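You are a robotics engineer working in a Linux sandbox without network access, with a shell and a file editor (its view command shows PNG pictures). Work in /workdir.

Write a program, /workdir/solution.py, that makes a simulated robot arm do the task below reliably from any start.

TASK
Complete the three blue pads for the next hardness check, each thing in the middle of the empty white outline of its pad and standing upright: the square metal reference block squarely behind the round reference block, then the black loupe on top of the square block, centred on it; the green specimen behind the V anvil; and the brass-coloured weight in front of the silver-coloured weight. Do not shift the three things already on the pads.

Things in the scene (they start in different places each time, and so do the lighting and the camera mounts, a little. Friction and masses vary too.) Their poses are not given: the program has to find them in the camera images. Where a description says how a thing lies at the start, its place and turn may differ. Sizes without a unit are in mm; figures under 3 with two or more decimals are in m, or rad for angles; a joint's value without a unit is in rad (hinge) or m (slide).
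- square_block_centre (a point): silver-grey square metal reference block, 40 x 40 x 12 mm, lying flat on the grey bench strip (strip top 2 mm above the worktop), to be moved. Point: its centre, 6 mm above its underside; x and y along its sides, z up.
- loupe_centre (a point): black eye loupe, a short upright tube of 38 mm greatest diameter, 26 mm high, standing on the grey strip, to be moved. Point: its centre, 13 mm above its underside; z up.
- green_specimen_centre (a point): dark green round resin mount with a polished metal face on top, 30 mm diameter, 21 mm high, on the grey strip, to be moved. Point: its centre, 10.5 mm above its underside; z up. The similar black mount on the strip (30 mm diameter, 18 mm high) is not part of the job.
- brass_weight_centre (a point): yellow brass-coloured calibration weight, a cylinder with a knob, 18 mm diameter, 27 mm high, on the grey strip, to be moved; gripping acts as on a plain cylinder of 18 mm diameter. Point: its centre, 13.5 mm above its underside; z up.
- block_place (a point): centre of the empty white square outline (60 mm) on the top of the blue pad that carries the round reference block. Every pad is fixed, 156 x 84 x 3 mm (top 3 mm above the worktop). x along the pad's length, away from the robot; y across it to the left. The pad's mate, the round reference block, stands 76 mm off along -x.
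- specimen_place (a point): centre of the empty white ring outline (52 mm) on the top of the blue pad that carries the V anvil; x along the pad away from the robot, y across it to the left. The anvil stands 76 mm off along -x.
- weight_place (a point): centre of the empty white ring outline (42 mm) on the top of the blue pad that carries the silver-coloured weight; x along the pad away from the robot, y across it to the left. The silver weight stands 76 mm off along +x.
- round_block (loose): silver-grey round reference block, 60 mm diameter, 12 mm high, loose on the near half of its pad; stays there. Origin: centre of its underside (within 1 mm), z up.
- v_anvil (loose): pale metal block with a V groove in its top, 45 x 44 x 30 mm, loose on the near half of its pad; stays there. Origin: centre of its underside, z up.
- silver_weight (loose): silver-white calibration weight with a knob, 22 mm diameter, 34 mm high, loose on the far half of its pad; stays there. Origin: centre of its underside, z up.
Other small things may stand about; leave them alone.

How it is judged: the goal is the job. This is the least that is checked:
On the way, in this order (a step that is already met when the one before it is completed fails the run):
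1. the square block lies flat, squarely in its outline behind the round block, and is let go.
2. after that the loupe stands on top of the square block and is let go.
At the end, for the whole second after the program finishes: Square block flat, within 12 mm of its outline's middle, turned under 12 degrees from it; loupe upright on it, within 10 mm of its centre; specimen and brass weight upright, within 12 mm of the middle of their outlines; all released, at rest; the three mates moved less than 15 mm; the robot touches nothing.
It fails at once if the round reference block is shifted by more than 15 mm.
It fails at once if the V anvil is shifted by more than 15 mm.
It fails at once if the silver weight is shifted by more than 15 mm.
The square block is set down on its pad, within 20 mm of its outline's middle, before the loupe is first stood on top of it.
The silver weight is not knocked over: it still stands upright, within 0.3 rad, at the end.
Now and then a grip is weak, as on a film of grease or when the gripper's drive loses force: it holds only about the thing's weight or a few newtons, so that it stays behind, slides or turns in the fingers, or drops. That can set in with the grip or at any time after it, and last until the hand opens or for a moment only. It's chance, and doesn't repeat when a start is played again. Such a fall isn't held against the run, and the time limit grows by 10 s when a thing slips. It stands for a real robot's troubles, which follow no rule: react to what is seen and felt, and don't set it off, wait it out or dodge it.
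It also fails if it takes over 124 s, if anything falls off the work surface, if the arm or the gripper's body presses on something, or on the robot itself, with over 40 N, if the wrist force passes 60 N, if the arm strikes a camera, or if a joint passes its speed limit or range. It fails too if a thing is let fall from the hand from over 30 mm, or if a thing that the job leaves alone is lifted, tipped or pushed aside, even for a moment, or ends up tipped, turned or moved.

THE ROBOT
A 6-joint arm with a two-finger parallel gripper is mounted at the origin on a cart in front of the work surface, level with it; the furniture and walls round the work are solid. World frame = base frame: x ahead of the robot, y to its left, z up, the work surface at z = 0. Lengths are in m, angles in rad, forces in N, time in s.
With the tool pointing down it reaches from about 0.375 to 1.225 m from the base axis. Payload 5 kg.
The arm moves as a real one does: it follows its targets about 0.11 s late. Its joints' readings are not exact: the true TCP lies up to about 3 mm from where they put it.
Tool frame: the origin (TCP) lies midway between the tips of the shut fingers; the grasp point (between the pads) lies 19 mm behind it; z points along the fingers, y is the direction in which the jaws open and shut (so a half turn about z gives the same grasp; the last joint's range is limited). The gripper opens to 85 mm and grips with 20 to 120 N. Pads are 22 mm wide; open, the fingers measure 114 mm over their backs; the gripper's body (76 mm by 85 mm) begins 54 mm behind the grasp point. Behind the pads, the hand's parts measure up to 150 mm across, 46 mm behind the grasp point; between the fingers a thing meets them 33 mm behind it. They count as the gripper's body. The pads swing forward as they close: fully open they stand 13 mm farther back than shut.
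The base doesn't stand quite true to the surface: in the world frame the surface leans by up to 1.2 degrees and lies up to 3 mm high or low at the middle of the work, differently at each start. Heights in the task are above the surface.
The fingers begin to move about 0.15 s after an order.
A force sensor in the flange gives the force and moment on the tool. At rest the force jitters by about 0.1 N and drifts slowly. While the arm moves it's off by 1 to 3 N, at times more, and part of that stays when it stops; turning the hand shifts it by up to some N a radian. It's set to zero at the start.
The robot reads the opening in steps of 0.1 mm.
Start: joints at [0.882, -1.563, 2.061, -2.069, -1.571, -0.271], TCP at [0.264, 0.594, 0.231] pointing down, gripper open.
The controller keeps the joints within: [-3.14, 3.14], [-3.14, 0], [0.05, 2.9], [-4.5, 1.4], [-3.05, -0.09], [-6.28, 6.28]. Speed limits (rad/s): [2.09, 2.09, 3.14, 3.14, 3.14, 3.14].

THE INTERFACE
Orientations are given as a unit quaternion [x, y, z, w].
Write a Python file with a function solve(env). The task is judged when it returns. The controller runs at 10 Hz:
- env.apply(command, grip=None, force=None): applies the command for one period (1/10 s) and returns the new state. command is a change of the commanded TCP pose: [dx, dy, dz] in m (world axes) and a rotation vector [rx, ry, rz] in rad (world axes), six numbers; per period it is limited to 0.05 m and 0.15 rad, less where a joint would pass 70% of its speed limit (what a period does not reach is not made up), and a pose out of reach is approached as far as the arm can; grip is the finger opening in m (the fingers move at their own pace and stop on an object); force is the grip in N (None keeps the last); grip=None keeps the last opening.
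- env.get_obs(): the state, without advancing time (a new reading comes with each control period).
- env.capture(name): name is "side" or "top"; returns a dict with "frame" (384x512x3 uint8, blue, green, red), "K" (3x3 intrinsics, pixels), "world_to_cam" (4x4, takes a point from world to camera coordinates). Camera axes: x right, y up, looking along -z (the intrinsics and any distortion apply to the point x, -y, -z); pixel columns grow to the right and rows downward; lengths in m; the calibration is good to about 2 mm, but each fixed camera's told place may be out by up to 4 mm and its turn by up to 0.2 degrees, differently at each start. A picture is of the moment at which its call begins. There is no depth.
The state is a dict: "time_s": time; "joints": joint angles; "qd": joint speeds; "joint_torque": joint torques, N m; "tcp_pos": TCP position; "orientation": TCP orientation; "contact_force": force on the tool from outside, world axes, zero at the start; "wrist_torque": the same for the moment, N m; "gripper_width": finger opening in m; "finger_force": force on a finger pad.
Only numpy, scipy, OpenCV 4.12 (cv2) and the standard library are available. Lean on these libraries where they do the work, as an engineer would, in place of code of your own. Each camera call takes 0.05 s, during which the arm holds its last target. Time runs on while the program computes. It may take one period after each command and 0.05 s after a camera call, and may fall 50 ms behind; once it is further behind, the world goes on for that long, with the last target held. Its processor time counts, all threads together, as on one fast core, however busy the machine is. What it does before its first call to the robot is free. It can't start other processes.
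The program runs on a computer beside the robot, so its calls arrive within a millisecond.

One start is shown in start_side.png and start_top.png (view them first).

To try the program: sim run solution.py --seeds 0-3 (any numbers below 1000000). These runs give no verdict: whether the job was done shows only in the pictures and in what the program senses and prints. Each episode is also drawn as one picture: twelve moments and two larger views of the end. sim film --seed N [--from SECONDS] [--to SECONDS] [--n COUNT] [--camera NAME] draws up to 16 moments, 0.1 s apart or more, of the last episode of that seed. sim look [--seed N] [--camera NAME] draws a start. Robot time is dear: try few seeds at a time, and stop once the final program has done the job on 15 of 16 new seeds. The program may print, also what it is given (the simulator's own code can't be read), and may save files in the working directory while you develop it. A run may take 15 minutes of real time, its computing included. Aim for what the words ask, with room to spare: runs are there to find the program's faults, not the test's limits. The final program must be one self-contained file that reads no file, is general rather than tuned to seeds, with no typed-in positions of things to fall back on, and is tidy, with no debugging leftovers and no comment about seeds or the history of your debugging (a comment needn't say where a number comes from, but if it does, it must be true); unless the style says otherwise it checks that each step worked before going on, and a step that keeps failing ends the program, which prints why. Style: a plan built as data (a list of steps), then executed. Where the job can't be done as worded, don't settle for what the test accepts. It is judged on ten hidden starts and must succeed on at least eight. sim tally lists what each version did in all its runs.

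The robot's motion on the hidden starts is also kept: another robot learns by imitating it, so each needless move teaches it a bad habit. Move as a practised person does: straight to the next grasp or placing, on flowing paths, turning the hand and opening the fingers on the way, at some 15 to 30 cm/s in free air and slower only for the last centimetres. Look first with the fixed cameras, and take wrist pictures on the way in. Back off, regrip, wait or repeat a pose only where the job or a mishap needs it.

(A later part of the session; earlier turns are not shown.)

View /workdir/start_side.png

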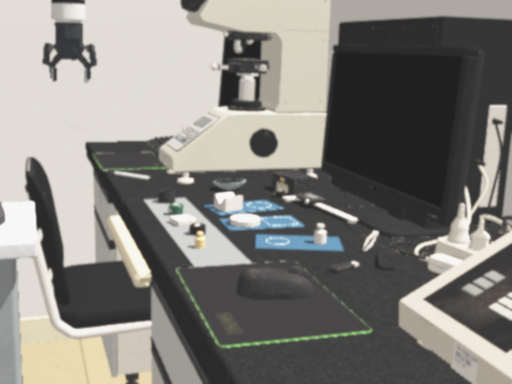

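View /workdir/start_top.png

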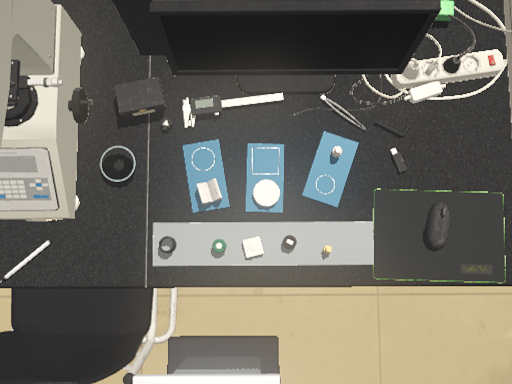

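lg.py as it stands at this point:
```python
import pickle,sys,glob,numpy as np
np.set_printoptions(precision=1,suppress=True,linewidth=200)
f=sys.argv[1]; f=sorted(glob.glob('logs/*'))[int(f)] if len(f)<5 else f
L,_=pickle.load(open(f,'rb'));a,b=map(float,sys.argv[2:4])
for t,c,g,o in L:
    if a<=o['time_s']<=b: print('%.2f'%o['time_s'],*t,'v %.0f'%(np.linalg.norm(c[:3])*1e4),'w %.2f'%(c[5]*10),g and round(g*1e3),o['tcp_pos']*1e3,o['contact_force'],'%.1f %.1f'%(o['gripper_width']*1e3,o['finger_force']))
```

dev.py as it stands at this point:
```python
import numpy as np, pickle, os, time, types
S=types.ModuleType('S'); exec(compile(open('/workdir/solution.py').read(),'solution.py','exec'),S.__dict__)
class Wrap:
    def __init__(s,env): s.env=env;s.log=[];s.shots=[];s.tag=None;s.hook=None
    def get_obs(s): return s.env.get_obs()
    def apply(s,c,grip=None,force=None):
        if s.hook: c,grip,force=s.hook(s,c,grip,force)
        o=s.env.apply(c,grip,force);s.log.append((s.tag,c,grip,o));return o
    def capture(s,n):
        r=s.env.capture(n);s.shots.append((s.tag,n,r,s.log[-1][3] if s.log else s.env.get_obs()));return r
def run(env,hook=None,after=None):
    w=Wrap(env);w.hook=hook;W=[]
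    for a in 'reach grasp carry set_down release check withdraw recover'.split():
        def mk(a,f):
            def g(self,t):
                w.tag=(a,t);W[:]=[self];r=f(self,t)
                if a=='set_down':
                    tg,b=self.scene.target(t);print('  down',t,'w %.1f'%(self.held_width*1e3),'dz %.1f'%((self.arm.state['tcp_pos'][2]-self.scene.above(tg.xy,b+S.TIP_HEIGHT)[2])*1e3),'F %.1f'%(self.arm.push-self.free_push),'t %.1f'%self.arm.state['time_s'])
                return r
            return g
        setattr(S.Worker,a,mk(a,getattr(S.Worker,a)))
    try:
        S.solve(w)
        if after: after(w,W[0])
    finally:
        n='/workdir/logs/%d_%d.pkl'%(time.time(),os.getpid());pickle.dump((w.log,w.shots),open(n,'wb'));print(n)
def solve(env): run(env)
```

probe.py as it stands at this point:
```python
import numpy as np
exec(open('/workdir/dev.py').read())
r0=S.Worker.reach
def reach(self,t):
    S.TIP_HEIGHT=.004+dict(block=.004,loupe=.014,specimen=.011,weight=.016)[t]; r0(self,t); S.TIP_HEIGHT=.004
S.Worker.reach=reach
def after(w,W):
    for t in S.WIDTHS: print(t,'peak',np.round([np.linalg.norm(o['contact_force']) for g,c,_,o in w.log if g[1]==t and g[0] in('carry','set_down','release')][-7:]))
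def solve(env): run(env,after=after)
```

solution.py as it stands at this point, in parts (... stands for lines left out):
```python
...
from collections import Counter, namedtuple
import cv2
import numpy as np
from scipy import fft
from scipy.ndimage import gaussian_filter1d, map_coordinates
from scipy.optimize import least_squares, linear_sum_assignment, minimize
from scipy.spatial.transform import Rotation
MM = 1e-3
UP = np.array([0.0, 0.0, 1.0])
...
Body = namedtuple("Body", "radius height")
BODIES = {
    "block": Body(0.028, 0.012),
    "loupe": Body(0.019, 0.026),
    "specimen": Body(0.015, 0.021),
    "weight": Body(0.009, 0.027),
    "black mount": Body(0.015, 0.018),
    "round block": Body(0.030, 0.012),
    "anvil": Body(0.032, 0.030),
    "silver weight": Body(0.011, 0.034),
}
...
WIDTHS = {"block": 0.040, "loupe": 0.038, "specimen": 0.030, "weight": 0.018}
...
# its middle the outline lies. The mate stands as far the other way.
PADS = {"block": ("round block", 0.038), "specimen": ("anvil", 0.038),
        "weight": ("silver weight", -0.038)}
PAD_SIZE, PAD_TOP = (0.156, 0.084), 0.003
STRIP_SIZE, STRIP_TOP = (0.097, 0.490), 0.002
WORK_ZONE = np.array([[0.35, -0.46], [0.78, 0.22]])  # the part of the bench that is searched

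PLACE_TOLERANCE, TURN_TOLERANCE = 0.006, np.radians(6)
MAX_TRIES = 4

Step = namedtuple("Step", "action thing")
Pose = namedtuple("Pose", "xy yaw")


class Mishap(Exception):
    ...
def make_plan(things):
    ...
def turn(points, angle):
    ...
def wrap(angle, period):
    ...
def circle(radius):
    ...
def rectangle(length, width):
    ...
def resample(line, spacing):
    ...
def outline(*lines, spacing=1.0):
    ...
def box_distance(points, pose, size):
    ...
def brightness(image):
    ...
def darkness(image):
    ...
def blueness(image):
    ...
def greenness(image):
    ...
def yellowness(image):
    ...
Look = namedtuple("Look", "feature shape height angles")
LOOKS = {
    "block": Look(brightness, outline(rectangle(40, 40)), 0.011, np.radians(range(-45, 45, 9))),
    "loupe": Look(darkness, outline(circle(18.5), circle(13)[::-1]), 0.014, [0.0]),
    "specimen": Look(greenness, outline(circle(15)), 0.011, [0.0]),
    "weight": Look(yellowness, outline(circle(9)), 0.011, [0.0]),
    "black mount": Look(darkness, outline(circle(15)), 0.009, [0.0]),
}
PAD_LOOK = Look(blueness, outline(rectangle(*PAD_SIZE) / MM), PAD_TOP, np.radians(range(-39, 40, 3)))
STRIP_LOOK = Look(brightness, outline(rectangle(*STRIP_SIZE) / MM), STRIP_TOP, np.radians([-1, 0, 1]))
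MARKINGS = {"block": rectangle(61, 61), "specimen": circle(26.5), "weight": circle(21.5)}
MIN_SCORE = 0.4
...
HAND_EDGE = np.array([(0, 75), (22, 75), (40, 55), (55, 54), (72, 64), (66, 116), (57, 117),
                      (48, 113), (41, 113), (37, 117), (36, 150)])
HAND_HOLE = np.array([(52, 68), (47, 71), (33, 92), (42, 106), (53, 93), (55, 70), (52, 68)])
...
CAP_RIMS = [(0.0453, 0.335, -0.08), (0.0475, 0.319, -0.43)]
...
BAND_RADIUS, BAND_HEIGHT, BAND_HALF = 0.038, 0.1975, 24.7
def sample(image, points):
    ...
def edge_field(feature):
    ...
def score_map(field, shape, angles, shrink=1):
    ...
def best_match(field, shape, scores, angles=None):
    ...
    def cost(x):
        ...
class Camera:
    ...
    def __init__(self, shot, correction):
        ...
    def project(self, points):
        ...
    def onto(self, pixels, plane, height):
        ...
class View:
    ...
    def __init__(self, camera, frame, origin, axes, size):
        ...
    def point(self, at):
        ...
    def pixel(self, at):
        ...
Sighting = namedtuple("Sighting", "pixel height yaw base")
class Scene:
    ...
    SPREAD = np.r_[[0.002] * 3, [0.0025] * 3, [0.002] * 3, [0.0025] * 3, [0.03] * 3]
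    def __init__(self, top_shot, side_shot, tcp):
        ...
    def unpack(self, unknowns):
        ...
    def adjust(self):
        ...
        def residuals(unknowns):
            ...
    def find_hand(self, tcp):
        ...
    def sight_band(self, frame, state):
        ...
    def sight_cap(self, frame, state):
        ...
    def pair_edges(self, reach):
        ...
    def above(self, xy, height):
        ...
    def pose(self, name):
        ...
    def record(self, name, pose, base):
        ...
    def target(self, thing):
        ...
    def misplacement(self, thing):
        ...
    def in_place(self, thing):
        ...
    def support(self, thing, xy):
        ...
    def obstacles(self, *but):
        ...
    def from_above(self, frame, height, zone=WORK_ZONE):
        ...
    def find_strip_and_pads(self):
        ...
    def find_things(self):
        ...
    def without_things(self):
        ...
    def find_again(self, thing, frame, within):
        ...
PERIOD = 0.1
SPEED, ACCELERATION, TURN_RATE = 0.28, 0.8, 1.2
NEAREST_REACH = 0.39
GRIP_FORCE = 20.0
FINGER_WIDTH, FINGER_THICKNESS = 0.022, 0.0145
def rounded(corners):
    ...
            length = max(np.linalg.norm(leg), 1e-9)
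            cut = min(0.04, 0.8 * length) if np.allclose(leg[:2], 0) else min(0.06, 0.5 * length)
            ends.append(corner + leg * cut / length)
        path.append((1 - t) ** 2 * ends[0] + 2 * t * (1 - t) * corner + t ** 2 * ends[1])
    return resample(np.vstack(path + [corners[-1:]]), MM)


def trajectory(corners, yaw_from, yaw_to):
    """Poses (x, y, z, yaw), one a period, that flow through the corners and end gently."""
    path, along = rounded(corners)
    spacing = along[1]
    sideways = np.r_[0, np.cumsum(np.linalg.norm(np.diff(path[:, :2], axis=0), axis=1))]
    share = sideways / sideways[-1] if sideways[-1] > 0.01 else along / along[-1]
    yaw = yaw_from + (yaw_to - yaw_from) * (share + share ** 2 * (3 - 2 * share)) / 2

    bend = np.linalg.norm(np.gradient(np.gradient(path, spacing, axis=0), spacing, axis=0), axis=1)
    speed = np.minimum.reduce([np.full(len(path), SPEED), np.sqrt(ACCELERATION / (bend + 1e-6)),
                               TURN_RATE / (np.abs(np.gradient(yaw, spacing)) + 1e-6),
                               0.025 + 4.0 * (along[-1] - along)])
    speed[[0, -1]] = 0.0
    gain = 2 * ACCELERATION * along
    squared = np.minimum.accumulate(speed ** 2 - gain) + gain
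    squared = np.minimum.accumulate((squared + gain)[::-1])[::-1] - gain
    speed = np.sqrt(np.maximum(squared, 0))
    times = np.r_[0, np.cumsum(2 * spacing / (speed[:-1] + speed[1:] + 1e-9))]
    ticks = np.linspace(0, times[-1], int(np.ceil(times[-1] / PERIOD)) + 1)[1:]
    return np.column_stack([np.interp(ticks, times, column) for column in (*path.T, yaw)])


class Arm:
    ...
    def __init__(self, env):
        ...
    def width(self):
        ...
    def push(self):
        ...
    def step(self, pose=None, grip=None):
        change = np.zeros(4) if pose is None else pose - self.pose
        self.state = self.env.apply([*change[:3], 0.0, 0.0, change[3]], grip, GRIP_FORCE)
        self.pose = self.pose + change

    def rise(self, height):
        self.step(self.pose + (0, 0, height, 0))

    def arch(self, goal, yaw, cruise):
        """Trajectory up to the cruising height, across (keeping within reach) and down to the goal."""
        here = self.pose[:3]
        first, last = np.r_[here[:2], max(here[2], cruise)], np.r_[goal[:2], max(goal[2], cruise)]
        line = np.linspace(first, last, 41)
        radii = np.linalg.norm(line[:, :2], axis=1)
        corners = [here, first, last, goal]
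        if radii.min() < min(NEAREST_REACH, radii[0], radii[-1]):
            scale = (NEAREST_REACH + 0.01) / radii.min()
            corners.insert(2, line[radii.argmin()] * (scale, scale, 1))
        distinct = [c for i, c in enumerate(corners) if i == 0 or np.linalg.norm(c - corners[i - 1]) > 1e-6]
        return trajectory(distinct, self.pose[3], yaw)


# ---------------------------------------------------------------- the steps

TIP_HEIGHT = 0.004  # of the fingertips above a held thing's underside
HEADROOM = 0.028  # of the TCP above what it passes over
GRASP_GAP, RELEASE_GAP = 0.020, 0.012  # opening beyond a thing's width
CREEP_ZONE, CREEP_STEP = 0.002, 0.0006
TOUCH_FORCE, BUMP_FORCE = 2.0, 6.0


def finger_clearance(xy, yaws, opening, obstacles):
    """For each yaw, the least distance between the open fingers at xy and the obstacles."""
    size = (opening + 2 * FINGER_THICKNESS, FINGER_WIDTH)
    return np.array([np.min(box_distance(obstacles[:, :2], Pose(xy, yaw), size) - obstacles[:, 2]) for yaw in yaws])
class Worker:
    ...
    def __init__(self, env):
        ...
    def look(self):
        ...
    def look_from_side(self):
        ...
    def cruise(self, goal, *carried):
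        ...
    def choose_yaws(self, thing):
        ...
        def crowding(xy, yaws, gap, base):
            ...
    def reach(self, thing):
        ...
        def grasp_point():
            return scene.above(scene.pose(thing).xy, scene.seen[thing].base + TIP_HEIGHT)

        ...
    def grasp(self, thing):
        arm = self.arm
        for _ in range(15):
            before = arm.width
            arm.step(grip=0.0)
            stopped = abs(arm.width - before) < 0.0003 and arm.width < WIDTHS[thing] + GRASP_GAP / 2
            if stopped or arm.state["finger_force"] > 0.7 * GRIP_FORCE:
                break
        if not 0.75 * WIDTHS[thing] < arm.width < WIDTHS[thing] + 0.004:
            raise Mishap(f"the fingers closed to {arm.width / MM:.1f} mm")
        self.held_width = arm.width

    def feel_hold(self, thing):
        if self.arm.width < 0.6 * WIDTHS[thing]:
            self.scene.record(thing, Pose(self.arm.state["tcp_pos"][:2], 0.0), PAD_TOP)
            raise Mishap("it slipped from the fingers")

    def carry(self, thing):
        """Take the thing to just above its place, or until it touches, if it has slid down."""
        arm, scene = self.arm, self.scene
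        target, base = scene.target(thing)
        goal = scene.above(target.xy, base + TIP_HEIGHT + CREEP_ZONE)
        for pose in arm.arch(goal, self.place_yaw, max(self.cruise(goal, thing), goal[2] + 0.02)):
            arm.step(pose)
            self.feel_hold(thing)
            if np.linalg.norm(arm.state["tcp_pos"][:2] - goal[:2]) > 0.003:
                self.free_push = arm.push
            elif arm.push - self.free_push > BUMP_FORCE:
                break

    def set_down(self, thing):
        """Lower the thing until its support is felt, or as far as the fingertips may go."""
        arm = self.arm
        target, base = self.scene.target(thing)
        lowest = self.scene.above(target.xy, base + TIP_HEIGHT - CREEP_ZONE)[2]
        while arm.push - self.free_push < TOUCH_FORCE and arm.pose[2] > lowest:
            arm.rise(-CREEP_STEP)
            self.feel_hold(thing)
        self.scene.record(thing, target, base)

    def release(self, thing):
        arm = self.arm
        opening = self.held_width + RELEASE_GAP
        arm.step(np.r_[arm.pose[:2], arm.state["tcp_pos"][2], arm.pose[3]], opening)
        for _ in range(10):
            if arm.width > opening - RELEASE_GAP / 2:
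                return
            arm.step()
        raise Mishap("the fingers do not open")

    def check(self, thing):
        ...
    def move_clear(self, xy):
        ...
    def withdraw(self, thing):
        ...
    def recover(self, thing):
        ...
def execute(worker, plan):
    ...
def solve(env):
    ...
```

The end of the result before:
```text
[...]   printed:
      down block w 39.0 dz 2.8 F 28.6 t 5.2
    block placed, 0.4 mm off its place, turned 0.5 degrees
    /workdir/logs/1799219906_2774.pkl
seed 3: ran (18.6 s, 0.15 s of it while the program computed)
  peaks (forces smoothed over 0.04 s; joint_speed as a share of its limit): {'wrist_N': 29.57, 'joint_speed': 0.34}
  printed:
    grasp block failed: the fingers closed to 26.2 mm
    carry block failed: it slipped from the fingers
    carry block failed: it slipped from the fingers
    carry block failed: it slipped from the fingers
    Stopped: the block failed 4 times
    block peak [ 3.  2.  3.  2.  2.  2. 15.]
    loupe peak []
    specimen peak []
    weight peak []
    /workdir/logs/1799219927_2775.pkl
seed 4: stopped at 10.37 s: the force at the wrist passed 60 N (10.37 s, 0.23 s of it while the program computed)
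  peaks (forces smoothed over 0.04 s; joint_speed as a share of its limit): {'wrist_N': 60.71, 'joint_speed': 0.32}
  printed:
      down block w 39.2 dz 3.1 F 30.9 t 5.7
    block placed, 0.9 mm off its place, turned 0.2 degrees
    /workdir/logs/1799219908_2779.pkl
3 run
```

```bash
cd /workdir; python3 - <<'E'
s=open('solution.py').read()
s=s.replace('''TIP_HEIGHT = 0.004  # of the fingertips above a held thing's underside
''','''# Height of the TCP above a thing's underside when it is grasped.
GRIP_HEIGHTS = {"block": 0.003, "loupe": 0.004, "specimen": 0.0045, "weight": 0.005}
LOUPE_TAPER = 0.32  # loss of diameter per unit of height
''')
s=s.replace("scene.seen[thing].base + TIP_HEIGHT","scene.seen[thing].base + GRIP_HEIGHTS[thing]")
s=s.replace("base + TIP_HEIGHT + CREEP_ZONE","base + GRIP_HEIGHTS[thing] + CREEP_ZONE").replace("base + TIP_HEIGHT - CREEP_ZONE","base + GRIP_HEIGHTS[thing] - CREEP_ZONE")
s=s.replace('''        for pose in arm.arch(goal, self.place_yaw, max(self.cruise(goal, thing), goal[2] + 0.02)):
            arm.step(pose)
''','''        sag = 0.0
        for pose in arm.arch(goal, self.place_yaw, max(self.cruise(goal, thing), goal[2] + 0.02)):
            if thing == "loupe":  # it is a cone, so the opening tells how far it has slid
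                sag += np.clip((self.held_width - arm.width) / LOUPE_TAPER - sag, 0, 0.005)
            arm.step(pose + (0, 0, sag, 0))
''')
open('solution.py','w').write(s)
s=open('dev.py').read().replace("b+S.TIP_HEIGHT","b+S.GRIP_HEIGHTS[t]");open('dev.py','w').write(s)
s=open('probe.py').read()
a=s.index("    S.TIP");b=s.index("S.Worker.reach=reach")
s=s[:a]+"""    h=S.GRIP_HEIGHTS[t];S.GRIP_HEIGHTS[t]+=dict(block=.003,loupe=.014,specimen=.011,weight=.016)[t]; r0(self,t); S.GRIP_HEIGHTS[t]=h
g0=S.Worker.grasp
def grasp(self,t):
    g0(self,t)
    if t=='loupe': self.held_width=.0359
S.Worker.grasp=grasp
"""+s[b:]
open('probe.py','w').write(s)
E
sim run probe.py --seeds 2-4 | grep -v drawn
```

```text
seed 2: ran (22.82 s, 0.12 s of it while the program computed)
  peaks (forces smoothed over 0.04 s; joint_speed as a share of its limit): {'wrist_N': 52.64, 'joint_speed': 0.31}
  printed:
      down block w 39.2 dz 2.2 F 6.5 t 5.2
    block placed, 0.2 mm off its place, turned 0.4 degrees
      down loupe w 35.9 dz 13.5 F 10.2 t 11.0
    loupe placed, 1.6 mm off its place
      down specimen w 28.3 dz 9.1 F 35.1 t 15.5
    specimen placed, 1.0 mm off its place
      down weight w 16.2 dz 10.0 F 61.7 t 19.7
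    weight placed, 1.7 mm off its place
    All three pads are complete.
    block peak [ 2.  2.  2.  6. 10.  2.  2.]
    loupe peak [ 1.  1.  2. 11. 12.  2.  2.]
    specimen peak [ 1.  1.  1. 36. 29.  2.  2.]
    weight peak [ 2.  1.  2.  2. 62. 36.  2.]
    /workdir/logs/1799220107_2841.pkl
seed 3: ran (22.81 s, 0.11 s of it while the program computed)
  peaks (forces smoothed over 0.04 s; joint_speed as a share of its limit): {'wrist_N': 44.39, 'joint_speed': 0.4}
  printed:
      down block w 38.8 dz 2.4 F 3.9 t 7.2
    block placed, 2.0 mm off its place, turned 1.3 degrees
      down loupe w 35.9 dz 14.3 F 8.0 t 11.7
    loupe placed, 1.3 mm off its place
      down specimen w 28.1 dz 9.4 F 38.2 t 16.1
    specimen placed, 2.4 mm off its place
      down weight w 16.1 dz 14.5 F 40.8 t 19.9
    weight placed, 2.6 mm off its place
    All three pads are complete.
    block peak [2. 3. 3. 2. 3. 1. 2.]
    loupe peak [2. 2. 2. 7. 8. 2. 1.]
    specimen peak [ 2.  2.  2. 39. 17.  1.  2.]
    weight peak [ 2.  1.  2. 41. 36.  1.  2.]
    /workdir/logs/1799220100_2843.pkl
seed 4: ran (23.33 s, 0.13 s of it while the program computed)
  peaks (forces smoothed over 0.04 s; joint_speed as a share of its limit): {'wrist_N': 54.05, 'joint_speed': 0.32}
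  printed:
      down block w 39.4 dz 6.2 F 54.1 t 5.5
    block placed, 0.9 mm off its place, turned 0.0 degrees
      down loupe w 35.9 dz 13.4 F 14.6 t 10.5
    loupe placed, 1.7 mm off its place
      down specimen w 28.3 dz 9.2 F 38.7 t 15.4
    specimen placed, 1.7 mm off its place
      down weight w 16.4 dz 14.4 F 39.7 t 20.3
    weight placed, 1.7 mm off its place
    All three pads are complete.
    block peak [ 4.  4.  5. 53. 29.  4.  4.]
    loupe peak [ 4.  3.  4. 15. 14.  4.  4.]
    specimen peak [ 5.  4.  3. 39. 34.  4.  4.]
    weight peak [ 3.  3.  3. 41. 35.  4.  3.]
    /workdir/logs/1799220096_2847.pkl
3 run
```

```bash
cd /workdir; python3 - <<'E'
s=open('solution.py').read()
s=s.replace('''def trajectory(corners, yaw_from, yaw_to):
    """Poses (x, y, z, yaw), one a period, that flow through the corners and end gently."""''','''def trajectory(corners, yaw_from, yaw_to, landing):
    """Poses (x, y, z, yaw), one a period, that flow through the corners and are slow for the landing."""''')
s=s.replace('''                               0.025 + 4.0 * (along[-1] - along)])''','''                               0.02 + left + 5.0 * np.maximum(left - landing, 0)])''')
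s=s.replace('''    speed = np.minimum.reduce(''','''    left = along[-1] - along
    speed = np.minimum.reduce(''')
s=s.replace("def arch(self, goal, yaw, cruise):","def arch(self, goal, yaw, cruise, landing=0.0):").replace("self.pose[3], yaw)","self.pose[3], yaw, landing)")
s=s.replace('''        sag = 0.0
        for pose in arm.arch(goal, self.place_yaw, max(self.cruise(goal, thing), goal[2] + 0.02)):
''','''        cruise = max(self.cruise(goal, thing), goal[2] + 0.025)
        most_sag, sag = BODIES[thing].height - GRIP_HEIGHTS[thing] - CREEP_ZONE, 0.0
        for pose in arm.arch(goal, self.place_yaw, cruise, landing=min(most_sag, 0.017)):
''')
open('solution.py','w').write(s)
s=open('dev.py').read()
s=s.replace("    finally:\n","""    finally:
        for t in S.WIDTHS:
            ff=[o['finger_force'] for g,c,_,o in w.log if g==('carry',t)]
            if ff and min(ff)<14: print('  WEAK',t,np.round(ff).astype(int).tolist())
""")
open('dev.py','w').write(s)
E
sim run dev.py --seeds 10-21 | grep -v drawn
```

```text
seed 10: ran (25.75 s, 0.15 s of it while the program computed)
  peaks (forces smoothed over 0.04 s; joint_speed as a share of its limit): {'wrist_N': 50.12, 'joint_speed': 0.34}
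  printed:
      down block w 39.5 dz -0.1 F 13.5 t 6.8
    block placed, 1.4 mm off its place, turned 1.2 degrees
      down loupe w 36.0 dz 0.0 F 5.8 t 11.9
    loupe placed, 1.2 mm off its place
      down specimen w 29.0 dz 0.3 F 10.1 t 17.2
    specimen placed, 1.1 mm off its place
      down weight w 17.0 dz 6.5 F 51.9 t 22.7
    weight placed, 1.4 mm off its place
    All three pads are complete.
      WEAK weight [21, 21, 6, 23, 23, 23, 23, 23, 23, 23, 23, 23, 23, 23, 23, 23, 23, 23, 23, 23, 23, 23, 23, 23, 23, 28]
    /workdir/logs/1799220319_2917.pkl
seed 11: ran (25.06 s, 0.16 s of it while the program computed)
  peaks (forces smoothed over 0.04 s; joint_speed as a share of its limit): {'wrist_N': 14.24, 'joint_speed': 0.29}
  printed:
      down block w 39.5 dz -0.3 F 10.5 t 5.9
    block placed, 2.1 mm off its place, turned 0.7 degrees
      down loupe w 36.2 dz 0.8 F 7.6 t 11.8
    loupe placed, 2.5 mm off its place
      down specimen w 29.1 dz -1.5 F 1.3 t 17.5
    specimen placed, 1.4 mm off its place
      down weight w 17.0 dz -0.2 F 13.0 t 22.0
    weight placed, 1.7 mm off its place
    All three pads are complete.
      WEAK specimen [20, 20, 12, 12, 12, 12, 12, 12, 12, 12, 12, 12, 12, 12, 12, 12, 12, 12, 12, 12, 12, 12, 12, 12]
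    /workdir/logs/1799220318_2919.pkl
seed 12: ran (27.58 s, 0.18 s of it while the program computed)
  peaks (forces smoothed over 0.04 s; joint_speed as a share of its limit): {'wrist_N': 15.31, 'joint_speed': 0.34}
  printed:
      down block w 39.4 dz -0.5 F 3.8 t 7.5
    block placed, 0.6 mm off its place, turned 0.6 degrees
      down loupe w 36.3 dz -1.7 F 1.7 t 13.3
    loupe placed, 0.7 mm off its place
      down specimen w 29.1 dz -1.3 F 13.7 t 19.1
    specimen placed, 0.3 mm off its place
      down weight w 17.0 dz -0.9 F 8.6 t 24.3
    weight placed, 0.0 mm off its place
    All three pads are complete.
      WEAK loupe [20, 18, 11, 11, 11, 11, 11, 11, 11, 11, 11, 11, 11, 11, 11, 11, 11, 11, 11, 11, 11, 11, 11]
    /workdir/logs/1799220317_2921.pkl
seed 13: ran (26.45 s, 0.15 s of it while the program computed)
  peaks (forces smoothed over 0.04 s; joint_speed as a share of its limit): {'wrist_N': 13.61, 'joint_speed': 0.34}
  printed:
      down block w 39.4 dz -0.2 F 11.7 t 7.2
    block placed, 1.3 mm off its place, turned 0.6 degrees
      down loupe w 36.0 dz -0.4 F 5.9 t 12.2
    loupe placed, 0.4 mm off its place
      down specimen w 29.1 dz -0.8 F 12.0 t 17.9
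    specimen placed, 1.1 mm off its place
      down weight w 17.0 dz -0.2 F 10.5 t 23.3
    weight placed, 0.7 mm off its place
    All three pads are complete.
    /workdir/logs/1799220312_2922.pkl
seed 14: ran (25.31 s, 0.11 s of it while the program computed)
  peaks (forces smoothed over 0.04 s; joint_speed as a share of its limit): {'wrist_N': 11.67, 'joint_speed': 0.35}
  printed:
      down block w 39.4 dz -0.5 F 3.5 t 6.3
    block placed, 0.6 mm off its place, turned 0.5 degrees
      down loupe w 36.3 dz -1.0 F 6.8 t 11.4
    loupe placed, 1.1 mm off its place
      down specimen w 29.1 dz -0.8 F 10.1 t 16.8
    specimen placed, 2.0 mm off its place
      down weight w 17.0 dz -0.3 F 10.6 t 22.3
    weight placed, 1.1 mm off its place
    All three pads are complete.
    /workdir/logs/1799220446_2957.pkl
seed 15: ran (27.38 s, 0.28 s of it while the program computed)
  peaks (forces smoothed over 0.04 s; joint_speed as a share of its limit): {'wrist_N': 6.64, 'joint_speed': 0.34}
  printed:
      down block w 39.5 dz -0.4 F 3.7 t 7.1
    block placed, 4.3 mm off its place, turned 0.1 degrees
      down loupe w 36.2 dz 0.2 F 2.7 t 12.7
    loupe placed, 2.4 mm off its place
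      down specimen w 29.1 dz -0.5 F 4.5 t 18.0
    specimen placed, 0.9 mm off its place
      down weight w 17.0 dz -1.5 F 1.6 t 24.1
    weight placed, 1.8 mm off its place
    All three pads are complete.
    /workdir/logs/1799220512_2960.pkl
seed 16: ran (27.32 s, 0.23 s of it while the program computed)
  peaks (forces smoothed over 0.04 s; joint_speed as a share of its limit): {'wrist_N': 14.1, 'joint_speed': 0.3}
  printed:
      down block w 39.5 dz -1.5 F 9.4 t 6.8
    block placed, 0.0 mm off its place, turned 2.0 degrees
      down loupe w 36.0 dz -1.3 F 11.5 t 12.4
    loupe placed, 0.5 mm off its place
      down specimen w 29.0 dz -0.7 F 12.5 t 17.9
    specimen placed, 1.5 mm off its place
      down weight w 17.0 dz -1.6 F 0.9 t 24.5
    weight placed, 0.8 mm off its place
    All three pads are complete.
      WEAK weight [21, 8, 7, 7, 7, 7, 7, 7, 7, 7, 7, 7, 7, 7, 7, 7, 7, 7, 7, 7, 7, 7, 7, 7, 7, 7, 7, 7]
    /workdir/logs/1799220495_2963.pkl
seed 17: ran (26.07 s, 0.37 s of it while the program computed)
  peaks (forces smoothed over 0.04 s; joint_speed as a share of its limit): {'wrist_N': 10.64, 'joint_speed': 0.32}
  printed:
      down block w 39.5 dz -1.1 F 8.3 t 6.4
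    block placed, 1.0 mm off its place, turned 0.8 degrees
      down loupe w 36.3 dz -1.5 F 8.6 t 11.7
    loupe placed, 0.4 mm off its place
      down specimen w 29.1 dz -1.6 F 2.6 t 17.7
    specimen placed, 1.0 mm off its place
      down weight w 17.0 dz -0.8 F 9.6 t 22.8
    weight placed, 1.4 mm off its place
    All three pads are complete.
      WEAK specimen [20, 11, 10, 10, 10, 10, 10, 10, 10, 10, 10, 10, 10, 10, 10, 10, 10, 10, 10, 10, 10, 10, 10, 10, 10]
    /workdir/logs/1799220482_2966.pkl
seed 18: ran (28.14 s, 0.14 s of it while the program computed)
  peaks (forces smoothed over 0.04 s; joint_speed as a share of its limit): {'wrist_N': 24.85, 'joint_speed': 0.34}
  printed:
      down block w 39.4 dz 5.3 F 14.4 t 6.5
    block placed, 1.5 mm off its place, turned 0.1 degrees
      down loupe w 36.0 dz -0.4 F 9.6 t 13.1
    loupe placed, 3.4 mm off its place
      down specimen w 29.1 dz -1.6 F 0.5 t 18.9
    specimen placed, 0.6 mm off its place
      down weight w 17.0 dz -1.5 F 2.2 t 25.1
    weight placed, 0.7 mm off its place
    All three pads are complete.
      WEAK specimen [20, 15, 11, 11, 11, 11, 11, 11, 11, 11, 11, 11, 11, 11, 11, 11, 11, 11, 11, 11, 11, 11, 11, 11]
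    /workdir/logs/1799220626_2998.pkl
seed 19: ran (25.88 s, 0.18 s of it while the program computed)
  peaks (forces smoothed over 0.04 s; joint_speed as a share of its limit): {'wrist_N': 13.59, 'joint_speed': 0.31}
  printed:
      down block w 39.5 dz -1.0 F 9.0 t 6.2
    block placed, 0.7 mm off its place, turned 2.3 degrees
      down loupe w 36.3 dz -1.3 F 12.5 t 11.9
    loupe placed, 3.0 mm off its place
      down specimen w 29.1 dz -0.8 F 10.5 t 17.8
    specimen placed, 1.5 mm off its place
      down weight w 17.2 dz -0.4 F 2.5 t 22.9
    weight placed, 1.9 mm off its place
    All three pads are complete.
      WEAK weight [21, 10, 9, 9, 9, 9, 9, 9, 9, 9, 9, 9, 9, 9, 9, 9, 9, 9, 9]
    /workdir/logs/1799220649_3012.pkl
seed 20: ran (24.41 s, 0.11 s of it while the program computed)
  peaks (forces smoothed over 0.04 s; joint_speed as a share of its limit): {'wrist_N': 12.48, 'joint_speed': 0.44}
  printed:
      down block w 39.5 dz -0.8 F 12.5 t 5.7
    block placed, 2.5 mm off its place, turned 3.2 degrees
      down loupe w 36.2 dz -0.6 F 5.0 t 10.7
    loupe placed, 1.3 mm off its place
      down specimen w 29.1 dz -1.0 F 7.1 t 16.2
    specimen placed, 1.5 mm off its place
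      down weight w 17.0 dz -0.2 F 10.7 t 21.3
    weight placed, 1.4 mm off its place
    All three pads are complete.
    /workdir/logs/1799220631_3022.pkl
seed 21: ran (26.11 s, 0.21 s of it while the program computed)
  peaks (forces smoothed over 0.04 s; joint_speed as a share of its limit): {'wrist_N': 16.93, 'joint_speed': 0.34}
  printed:
      down block w 39.5 dz -0.8 F 10.6 t 6.9
    block placed, 0.2 mm off its place, turned 1.3 degrees
      down loupe w 36.3 dz -0.6 F 2.3 t 11.9
    loupe placed, 0.1 mm off its place
      down specimen w 29.1 dz -0.6 F 14.9 t 17.6
    specimen placed, 2.2 mm off its place
      down weight w 17.2 dz -0.8 F 11.6 t 22.9
    weight placed, 0.9 mm off its place
    All three pads are complete.
    /workdir/logs/1799220663_3030.pkl
12 run
```

```bash
cd /workdir; python3 lg.py logs/1799220319_2917.pkl 20 23.2; python3 lg.py logs/1799220626_2998.pkl 4 7; cat > v7.py <<'E'
import pickle,glob,cv2,numpy as np,sys
import solution as S
rows=[]
for f in sys.argv[1:]:
    L,sh=pickle.load(open(f,'rb'));s=S.Scene(sh[0][2],sh[1][2],sh[0][3]['tcp_pos']);row=[]
    def tile(fr,t):
        p=s.pose(t);z=np.array([p.xy-.045,p.xy+.0451]);l=S.LOOKS[t];v=s.from_above(fr,s.seen[t].height,z)
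        im=cv2.resize(v.image.astype(np.uint8),None,fx=3,fy=3,interpolation=cv2.INTER_CUBIC)
        for q in (S.turn(l.shape[0],p.yaw)+45)[::3]*3+1: cv2.circle(im,tuple(np.rint(q).astype(int).tolist()),1,(0,0,255),-1)
        return im
    row.append(tile(sh[0][2]['frame'],'block'))
    for tag,n,c,o in sh[2:]:
        (s.sight_band if n=='side' else s.sight_cap)(c['frame'],o)
        if tag[0]=='check':
            t=tag[1];s.record(t,*s.target(t));s.find_again(t,c['frame'],.03);row.append(tile(c['frame'],t))
            print(t,((s.pose(t).xy-s.target(t)[0].xy)*1e3).round(1),end=' ')
    print(len(s.caps));rows.append(np.hstack(row[:5]))
cv2.imwrite('m.png',np.vstack(rows))
E
python3 v7.py logs/1799220512_2960.pkl logs/1799220626_2998.pkl logs/1799220649_3012.pkl logs/1799220631_3022.pkl logs/1799220318_2919.pkl
```

View /workdir/m.png

```text
20.00 grasp weight v 0 w 0.00 0.0 [ 424.7 -248.4    9.7] [0.7 0.9 5.2] 17.3 11.8
20.10 grasp weight v 0 w 0.00 0.0 [ 424.7 -248.5    9.8] [0.6 1.1 2.2] 17.0 21.4
20.20 carry weight v 38 w 0.00 None [ 424.6 -248.3   10.5] [ 1.2  0.9 -0.4] 17.0 21.1
20.30 carry weight v 114 w 0.00 None [ 424.5 -248.2   15.1] [ 0.8  1.6 -2.2] 17.0 21.1
20.40 carry weight v 156 w 0.00 None [ 424.9 -247.6   25.8] [ 1.1  1.1 -1.6] 17.7 6.2
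20.50 carry weight v 142 w 0.00 None [ 426.7 -244.3   39.4] [ 2.1  0.8 -0.3] 16.8 23.3
20.60 carry weight v 158 w 0.00 None [ 430.5 -236.5   50.6] [ 0.3  0.  -0.4] 16.8 23.3
20.70 carry weight v 198 w 0.00 None [ 436.4 -223.9   58.3] [ 1.3 -0.  -0.6] 16.8 23.3
20.80 carry weight v 241 w 0.00 None [ 444.5 -206.4   62.4] [ 1.7 -0.4 -0.9] 16.8 23.3
20.90 carry weight v 273 w 0.00 None [ 454.4 -184.8   63.6] [ 0.8  0.  -0.4] 16.8 23.3
21.00 carry weight v 273 w 0.00 None [ 465.5 -160.6   63.8] [1.1 0.8 0.1] 16.8 23.3
21.10 carry weight v 273 w 0.00 None [ 476.8 -135.9   63.8] [1.2 0.5 0.5] 16.8 23.3
21.20 carry weight v 273 w 0.00 None [ 488.2 -111.2   63.8] [ 0.8  0.2 -0.5] 16.8 23.3
21.30 carry weight v 273 w 0.00 None [499.6 -86.4  63.8] [ 1.1  1.5 -0.5] 16.8 23.3
21.40 carry weight v 273 w 0.00 None [511.  -61.6  63.8] [ 0.8  0.5 -0.9] 16.8 23.3
21.50 carry weight v 273 w 0.00 None [522.4 -36.9  63.8] [ 1.5  1.  -1.4] 16.8 23.3
21.60 carry weight v 255 w 0.00 None [533.6 -12.4  63.8] [ 0.6  1.4 -1. ] 16.8 23.3
21.70 carry weight v 203 w 0.00 None [544.   10.   63.1] [ 1.5  1.7 -1.7] 16.8 23.3
21.80 carry weight v 166 w 0.00 None [552.4  28.3  59.9] [ 1.7  1.9 -0.8] 16.8 23.3
21.90 carry weight v 141 w 0.00 None [558.7  42.2  53.5] [1.6 0.8 0.1] 16.8 23.3
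22.00 carry weight v 99 w 0.00 None [562.7  51.2  44.5] [ 1.3  1.3 -0.5] 16.8 23.3
22.10 carry weight v 55 w 0.00 None [564.4  55.5  36. ] [ 1.2  1.1 -0.6] 16.8 23.3
22.20 carry weight v 36 w 0.00 None [565.1  57.   30.3] [ 1.2  1.1 -1. ] 16.8 23.3
22.30 carry weight v 32 w 0.00 None [565.3  57.5  26.4] [1.  1.  0.2] 16.8 23.3
22.40 carry weight v 29 w 0.00 None [565.4  57.6  23.1] [ 1.3  1.6 -0.6] 16.8 23.3
22.50 carry weight v 26 w 0.00 None [565.4  57.6  20.3] [ 1.4  1.  -0.3] 16.8 23.3
22.60 carry weight v 24 w 0.00 None [565.4  57.6  17.6] [ 1.2  1.5 -0.2] 16.8 23.3
22.70 carry weight v 22 w 0.00 None [566.9  57.3  16.5] [-9.8  2.9 51.4] 16.8 27.8
22.80 release weight v 34 w 0.00 29 [567.8  57.2  16.3] [-4.2  3.  37.1] 16.8 26.9
22.90 release weight v 0 w 0.00 None [566.3  57.5  16.6] [0.7 1.4 0.3] 22.6 0.0
23.00 release weight v 0 w 0.00 None [565.6  57.6  16.5] [ 1.2  1.6 -0. ] 29.0 0.0
23.10 withdraw weight v 36 w 0.00 None [565.4  57.6  17.2] [ 1.1  1.1 -0.5] 29.0 0.0
23.20 withdraw weight v 106 w 0.00 None [565.3  57.6  21.5] [ 1.3  1.  -1.6] 29.0 0.0
4.04 reach block v 40 w 0.00 None [ 438.4 -228.6   10.3] [ 1.3  1.  -0.2] 60.0 0.0
4.14 reach block v 16 w 0.00 None [ 438.4 -228.7    6.2] [1.8 1.3 0. ] 60.0 0.0
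4.24 grasp block v 0 w 0.00 0.0 [ 438.4 -228.7    4.3] [ 1.8  0.8 -0.1] 60.0 0.0
4.34 grasp block v 0 w 0.00 0.0 [ 438.5 -228.7    4. ] [1.2 0.8 0.5] 54.1 0.0
4.44 grasp block v 0 w 0.00 0.0 [ 438.5 -228.7    4. ] [-0.8 -2.4 13.4] 39.4 14.0
4.54 grasp block v 0 w 0.00 0.0 [ 438.6 -228.9    4.1] [1.1 1.2 2.9] 39.4 20.2
4.64 carry block v 40 w 0.00 None [ 438.4 -228.7    4.8] [ 2.2  1.2 -1.6] 39.4 20.3
4.74 carry block v 117 w -0.00 None [ 438.4 -228.4    9.5] [ 1.   0.5 -2.5] 39.4 20.3
4.84 carry block v 136 w -0.03 None [ 439.9 -227.3   19.7] [ 1.8  0.7 -1.7] 39.4 20.3
4.94 carry block v 156 w -0.06 None [ 445.  -223.    30.8] [ 1.4 -0.2 -1.3] 39.4 20.3
5.04 carry block v 201 w -0.12 None [ 454.9 -214.5   39.4] [ 0.  -0.5 -1.6] 39.4 20.3
5.14 carry block v 257 w -0.19 None [ 469.4 -201.8   44.3] [ 0.7 -0.2 -0.8] 39.4 20.3
5.24 carry block v 278 w -0.23 None [ 487.9 -185.4   46.1] [ 2.2  0.9 -1.3] 39.4 20.3
5.34 carry block v 278 w -0.26 None [ 508.2 -167.3   46.4] [ 2.4  0.5 -0.5] 39.4 20.3
5.44 carry block v 278 w -0.27 None [ 528.9 -148.8   46.4] [ 0.6  0.6 -1.5] 39.4 20.3
5.54 carry block v 278 w -0.27 None [ 549.6 -130.3   46.4] [ 1.3  0.5 -1.4] 39.4 20.3
5.64 carry block v 278 w -0.26 None [ 570.4 -111.8   46.4] [ 1.5  0.5 -1.8] 39.4 20.3
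5.74 carry block v 278 w -0.23 None [591.2 -93.3  46.4] [ 2.   0.6 -2.1] 39.4 20.3
5.84 carry block v 267 w -0.19 None [611.8 -75.   46.2] [ 1.7  1.4 -1.3] 39.4 20.3
5.94 carry block v 209 w -0.12 None [631.  -58.   44.7] [ 2.5  0.9 -0.4] 39.4 20.3
6.04 carry block v 151 w -0.06 None [646.  -44.6  40.1] [ 2.8  2.3 -0.8] 39.4 20.3
6.14 carry block v 90 w -0.02 None [655.2 -36.1  32.7] [ 2.9  1.5 -1. ] 38.6 20.4
6.24 carry block v 50 w -0.00 None [659.2 -32.3  25.5] [ 2.6  1.7 -2. ] 38.6 20.3
6.34 carry block v 29 w -0.00 None [660.3 -31.2  20.4] [ 1.9  1.  -1.1] 38.6 20.3
6.44 carry block v 24 w 0.00 None [660.5 -31.   17.2] [ 1.5  1.2 -0.9] 38.6 20.3
6.54 carry block v 22 w 0.00 None [660.7 -31.   14.7] [-1.   1.8 13.4] 38.6 21.8
6.64 release block v 22 w 0.00 51 [661.6 -31.3  14.5] [-2.9  2.4 21.1] 38.6 23.8
6.74 release block v 0 w 0.00 None [661.1 -31.1  14.7] [2.4 1.  0. ] 44.4 0.0
6.84 release block v 0 w 0.00 None [660.8 -31.   14.7] [2.  1.  0.2] 51.3 0.0
6.94 reach loupe v 39 w 0.00 None [660.6 -31.   15.5] [ 2.2  0.7 -0.5] 51.3 0.0
block [-2.9 -3.1] loupe [-1.7 -1.6] specimen [-0.8 -0.2] weight [-1.7  0.3] 5
block [-0.4 -1.4] loupe [-2.4 -2.4] specimen [-0.6 -0.3] weight [-0.7 -0.3] 5
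block [ 0.1 -0.6] loupe [-2.6 -1.5] specimen [-0.6 -1.4] weight [-0.9 -1.7] 5
block [ 2.3 -0.9] loupe [-1.3 -0.1] specimen [ 0.7 -1.3] weight [ 0.9 -1. ] 5
block [ 0.1 -2. ] loupe [-0.6 -2.5] specimen [-0.8 -1.1] weight [-0.7 -1.6] 5
```

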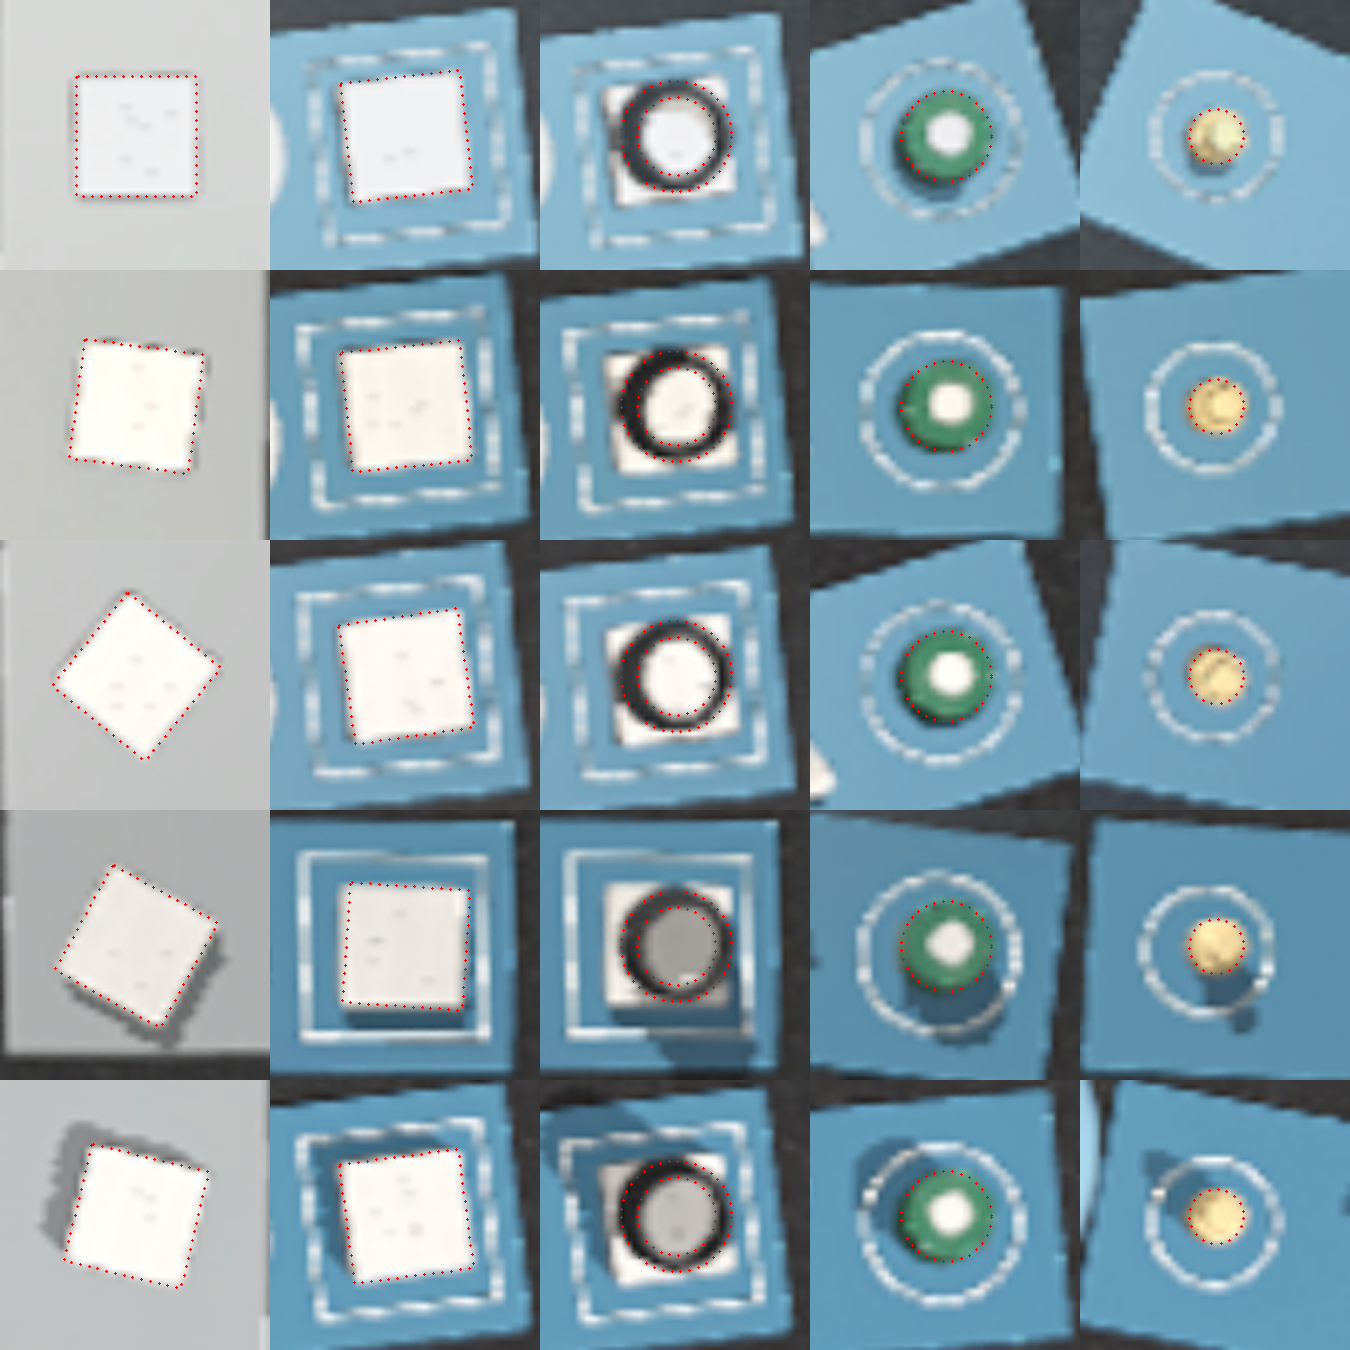

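```bash
cd /workdir; python3 - <<'E'
s=open('solution.py').read()
s=s.replace('''def trajectory(corners, yaw_from, yaw_to, landing):
    """Poses (x, y, z, yaw), one a period, that flow through the corners and are slow for the landing."""''','''def trajectory(corners, yaw_from, yaw_to, end_speed):
    """Poses (x, y, z, yaw), one a period, that flow through the corners and end gently."""''')
s=s.replace("0.02 + left + 5.0 * np.maximum(left - landing, 0)])","0.015 + 5.0 * (along[-1] - along)])").replace("    left = along[-1] - along\n","")
s=s.replace("speed[[0, -1]] = 0.0","speed[[0, -1]] = 0.0, end_speed")
s=s.replace("landing=0.0):","end_speed=0.0):").replace("yaw, landing)","yaw, end_speed)")
s=s.replace("LOUPE_TAPER = 0.32  # loss of diameter per unit of height\n","")
s=s.replace('''CREEP_ZONE, CREEP_STEP = 0.002, 0.0006
''','''# A thing is lowered slowly from this far above its place; from higher if it may have slid down.
HOVER, SLID_HOVER = 0.007, 0.020
LOWERING_SPEED, TOUCH_SPEED = 0.013, 0.007
TOUCH_ZONE = 0.002  # how well the height of a place is known
''')
a=s.index("    def carry(");b=s.index("    def release(")
s=s[:a]+'''    def carry(self, thing):
        """Take the thing to just above its place, feeling for a change in the grip on the way."""
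        arm, scene = self.arm, self.scene
        target, base = scene.target(thing)
        goal = scene.above(target.xy, base + GRIP_HEIGHTS[thing] + HOVER)
        cruise = max(self.cruise(goal, thing), goal[2] + 0.02)
        slid, margin = False, 0.0
        for pose in arm.arch(goal, self.place_yaw, cruise, LOWERING_SPEED):
            if slid:
                margin = min(margin + 0.004, SLID_HOVER - HOVER)
            arm.step(pose + (0, 0, margin, 0))
            self.feel_hold(thing)
            slid |= arm.width < self.held_width - 0.00015 or arm.state["finger_force"] < 0.7 * GRIP_FORCE
            if np.linalg.norm(arm.state["tcp_pos"][:2] - goal[:2]) > 0.003:
                self.free_push = arm.push
            elif arm.push - self.free_push > BUMP_FORCE:
                break

    def set_down(self, thing):
        """Lower the thing until its support is felt, or as far as the fingertips may go."""
        arm = self.arm
        target, base = self.scene.target(thing)
        expected = self.scene.above(target.xy, base + GRIP_HEIGHTS[thing])[2]
        while arm.push - self.free_push < TOUCH_FORCE and arm.pose[2] > expected - TOUCH_ZONE:
            arm.rise(-PERIOD * (LOWERING_SPEED if arm.pose[2] > expected + TOUCH_ZONE else TOUCH_SPEED))
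            self.feel_hold(thing)
        self.scene.record(thing, target, base)

'''+s[b:]
s=s.replace('''arm.state["finger_force"] > 0.7 * GRIP_FORCE:''','''arm.state["finger_force"] > 0.9 * GRIP_FORCE:''')
s=s.replace("= 0.006, np.radians(6)","= 0.007, np.radians(7)")
open('solution.py','w').write(s)
E
cat > drop.py <<'E'
import numpy as np
exec(open('/workdir/dev.py').read())
def solve(env):
    rng=np.random.default_rng(int(env.capture('top')['frame'].sum()))
    when={t:int(rng.integers(1,13)) for t in S.WIDTHS};cnt={t:0 for t in S.WIDTHS};wd={}
    def hook(w,c,g,f):
        if w.tag[0]=='carry':
            t=w.tag[1];cnt[t]+=1
            if cnt[t]==when[t]: g=S.WIDTHS[t]+.004;print('  DROP',t,when[t],w.log[-1][3]['tcp_pos'].round(3),'t %.1f'%w.log[-1][3]['time_s'])
            if cnt[t]==when[t]+2: g=0.0
        return c,g,f
    run(env,hook)
E
sim run drop.py --seeds 30-33 | grep -v WEAK
```

```text
seed 30: ran (43.35 s, 0.2 s of it while the program computed)
  peaks (forces smoothed over 0.04 s; joint_speed as a share of its limit): {'wrist_N': 18.29, 'joint_speed': 0.36}
  printed:
      DROP block 3 [ 0.427 -0.157  0.007] t 4.8
    carry block failed: it slipped from the fingers
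      down block w 39.4 dz -0.4 F 5.7 t 11.0
    block placed, 0.8 mm off its place, turned 0.8 degrees
      DROP loupe 10 [ 0.502 -0.122  0.065] t 14.8
    carry loupe failed: it slipped from the fingers
      down loupe w 37.0 dz 2.1 F 11.8 t 22.1
    loupe placed, 2.2 mm off its place
      DROP specimen 3 [ 0.422 -0.304  0.01 ] t 25.1
    carry specimen failed: it slipped from the fingers
      down specimen w 29.1 dz 0.1 F 15.3 t 32.0
    specimen placed, 2.1 mm off its place
      DROP weight 11 [ 0.512 -0.069  0.059] t 35.5
    carry weight failed: it slipped from the fingers
    grasp weight failed: the fingers closed to 28.2 mm
    All three pads are complete.
    /workdir/logs/1799221127_3181.pkl
seed 31: ran (38.33 s, 0.23 s of it while the program computed)
  peaks (forces smoothed over 0.04 s; joint_speed as a share of its limit): {'wrist_N': 14.28, 'joint_speed': 0.32}
  printed:
      DROP block 9 [ 0.471 -0.068  0.061] t 4.9
    carry block failed: it slipped from the fingers
      down block w 39.2 dz 1.4 F 12.8 t 11.3
    block placed, 0.5 mm off its place, turned 1.3 degrees
      DROP loupe 3 [0.45  0.059 0.01 ] t 14.9
    carry loupe failed: it slipped from the fingers
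      down loupe w 36.4 dz -1.5 F 10.7 t 22.0
    loupe placed, 2.0 mm off its place
      DROP specimen 5 [ 0.437 -0.152  0.034] t 25.3
    carry specimen failed: it slipped from the fingers
    grasp specimen failed: the fingers closed to 20.6 mm
    grasp specimen failed: the fingers closed to 20.6 mm
    grasp specimen failed: the fingers closed to 20.6 mm
    Stopped: the specimen failed 4 times
    /workdir/logs/1799221097_3186.pkl
seed 32: ran (29.55 s, 0.2 s of it while the program computed)
  peaks (forces smoothed over 0.04 s; joint_speed as a share of its limit): {'wrist_N': 17.86, 'joint_speed': 0.32}
  printed:
      DROP block 10 [0.561 0.022 0.043] t 4.5
    carry block failed: it slipped from the fingers
      down block w 39.4 dz -0.0 F 16.2 t 10.9
    block placed, 1.1 mm off its place, turned 0.2 degrees
      DROP loupe 7 [ 0.46  -0.241  0.049] t 14.6
    carry loupe failed: it slipped from the fingers
      down loupe w 29.1 dz -1.6 F 0.8 t 22.3
    check loupe failed: it is not seen at its place
    Stopped: the loupe cannot be found
    /workdir/logs/1799221076_3184.pkl
seed 33: ran (20.5 s, 0.15 s of it while the program computed)
  peaks (forces smoothed over 0.04 s; joint_speed as a share of its limit): {'wrist_N': 14.9, 'joint_speed': 0.35}
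  printed:
      DROP block 12 [ 0.551 -0.234  0.061] t 5.5
    carry block failed: it slipped from the fingers
      down block w 39.4 dz -0.0 F 12.9 t 11.9
    block placed, 1.7 mm off its place, turned 0.3 degrees
      DROP loupe 7 [ 0.464 -0.064  0.054] t 15.6
    carry loupe failed: it slipped from the fingers
    Stopped: the loupe cannot be found
    /workdir/logs/1799221023_3187.pkl
seed 30 drawn, picture: /workdir/pics/film_72_30.png
seed 31 drawn, picture: /workdir/pics/film_72_31.png
seed 32 drawn, picture: /workdir/pics/film_72_32.png
seed 33 drawn, picture: /workdir/pics/film_72_33.png
4 run
```

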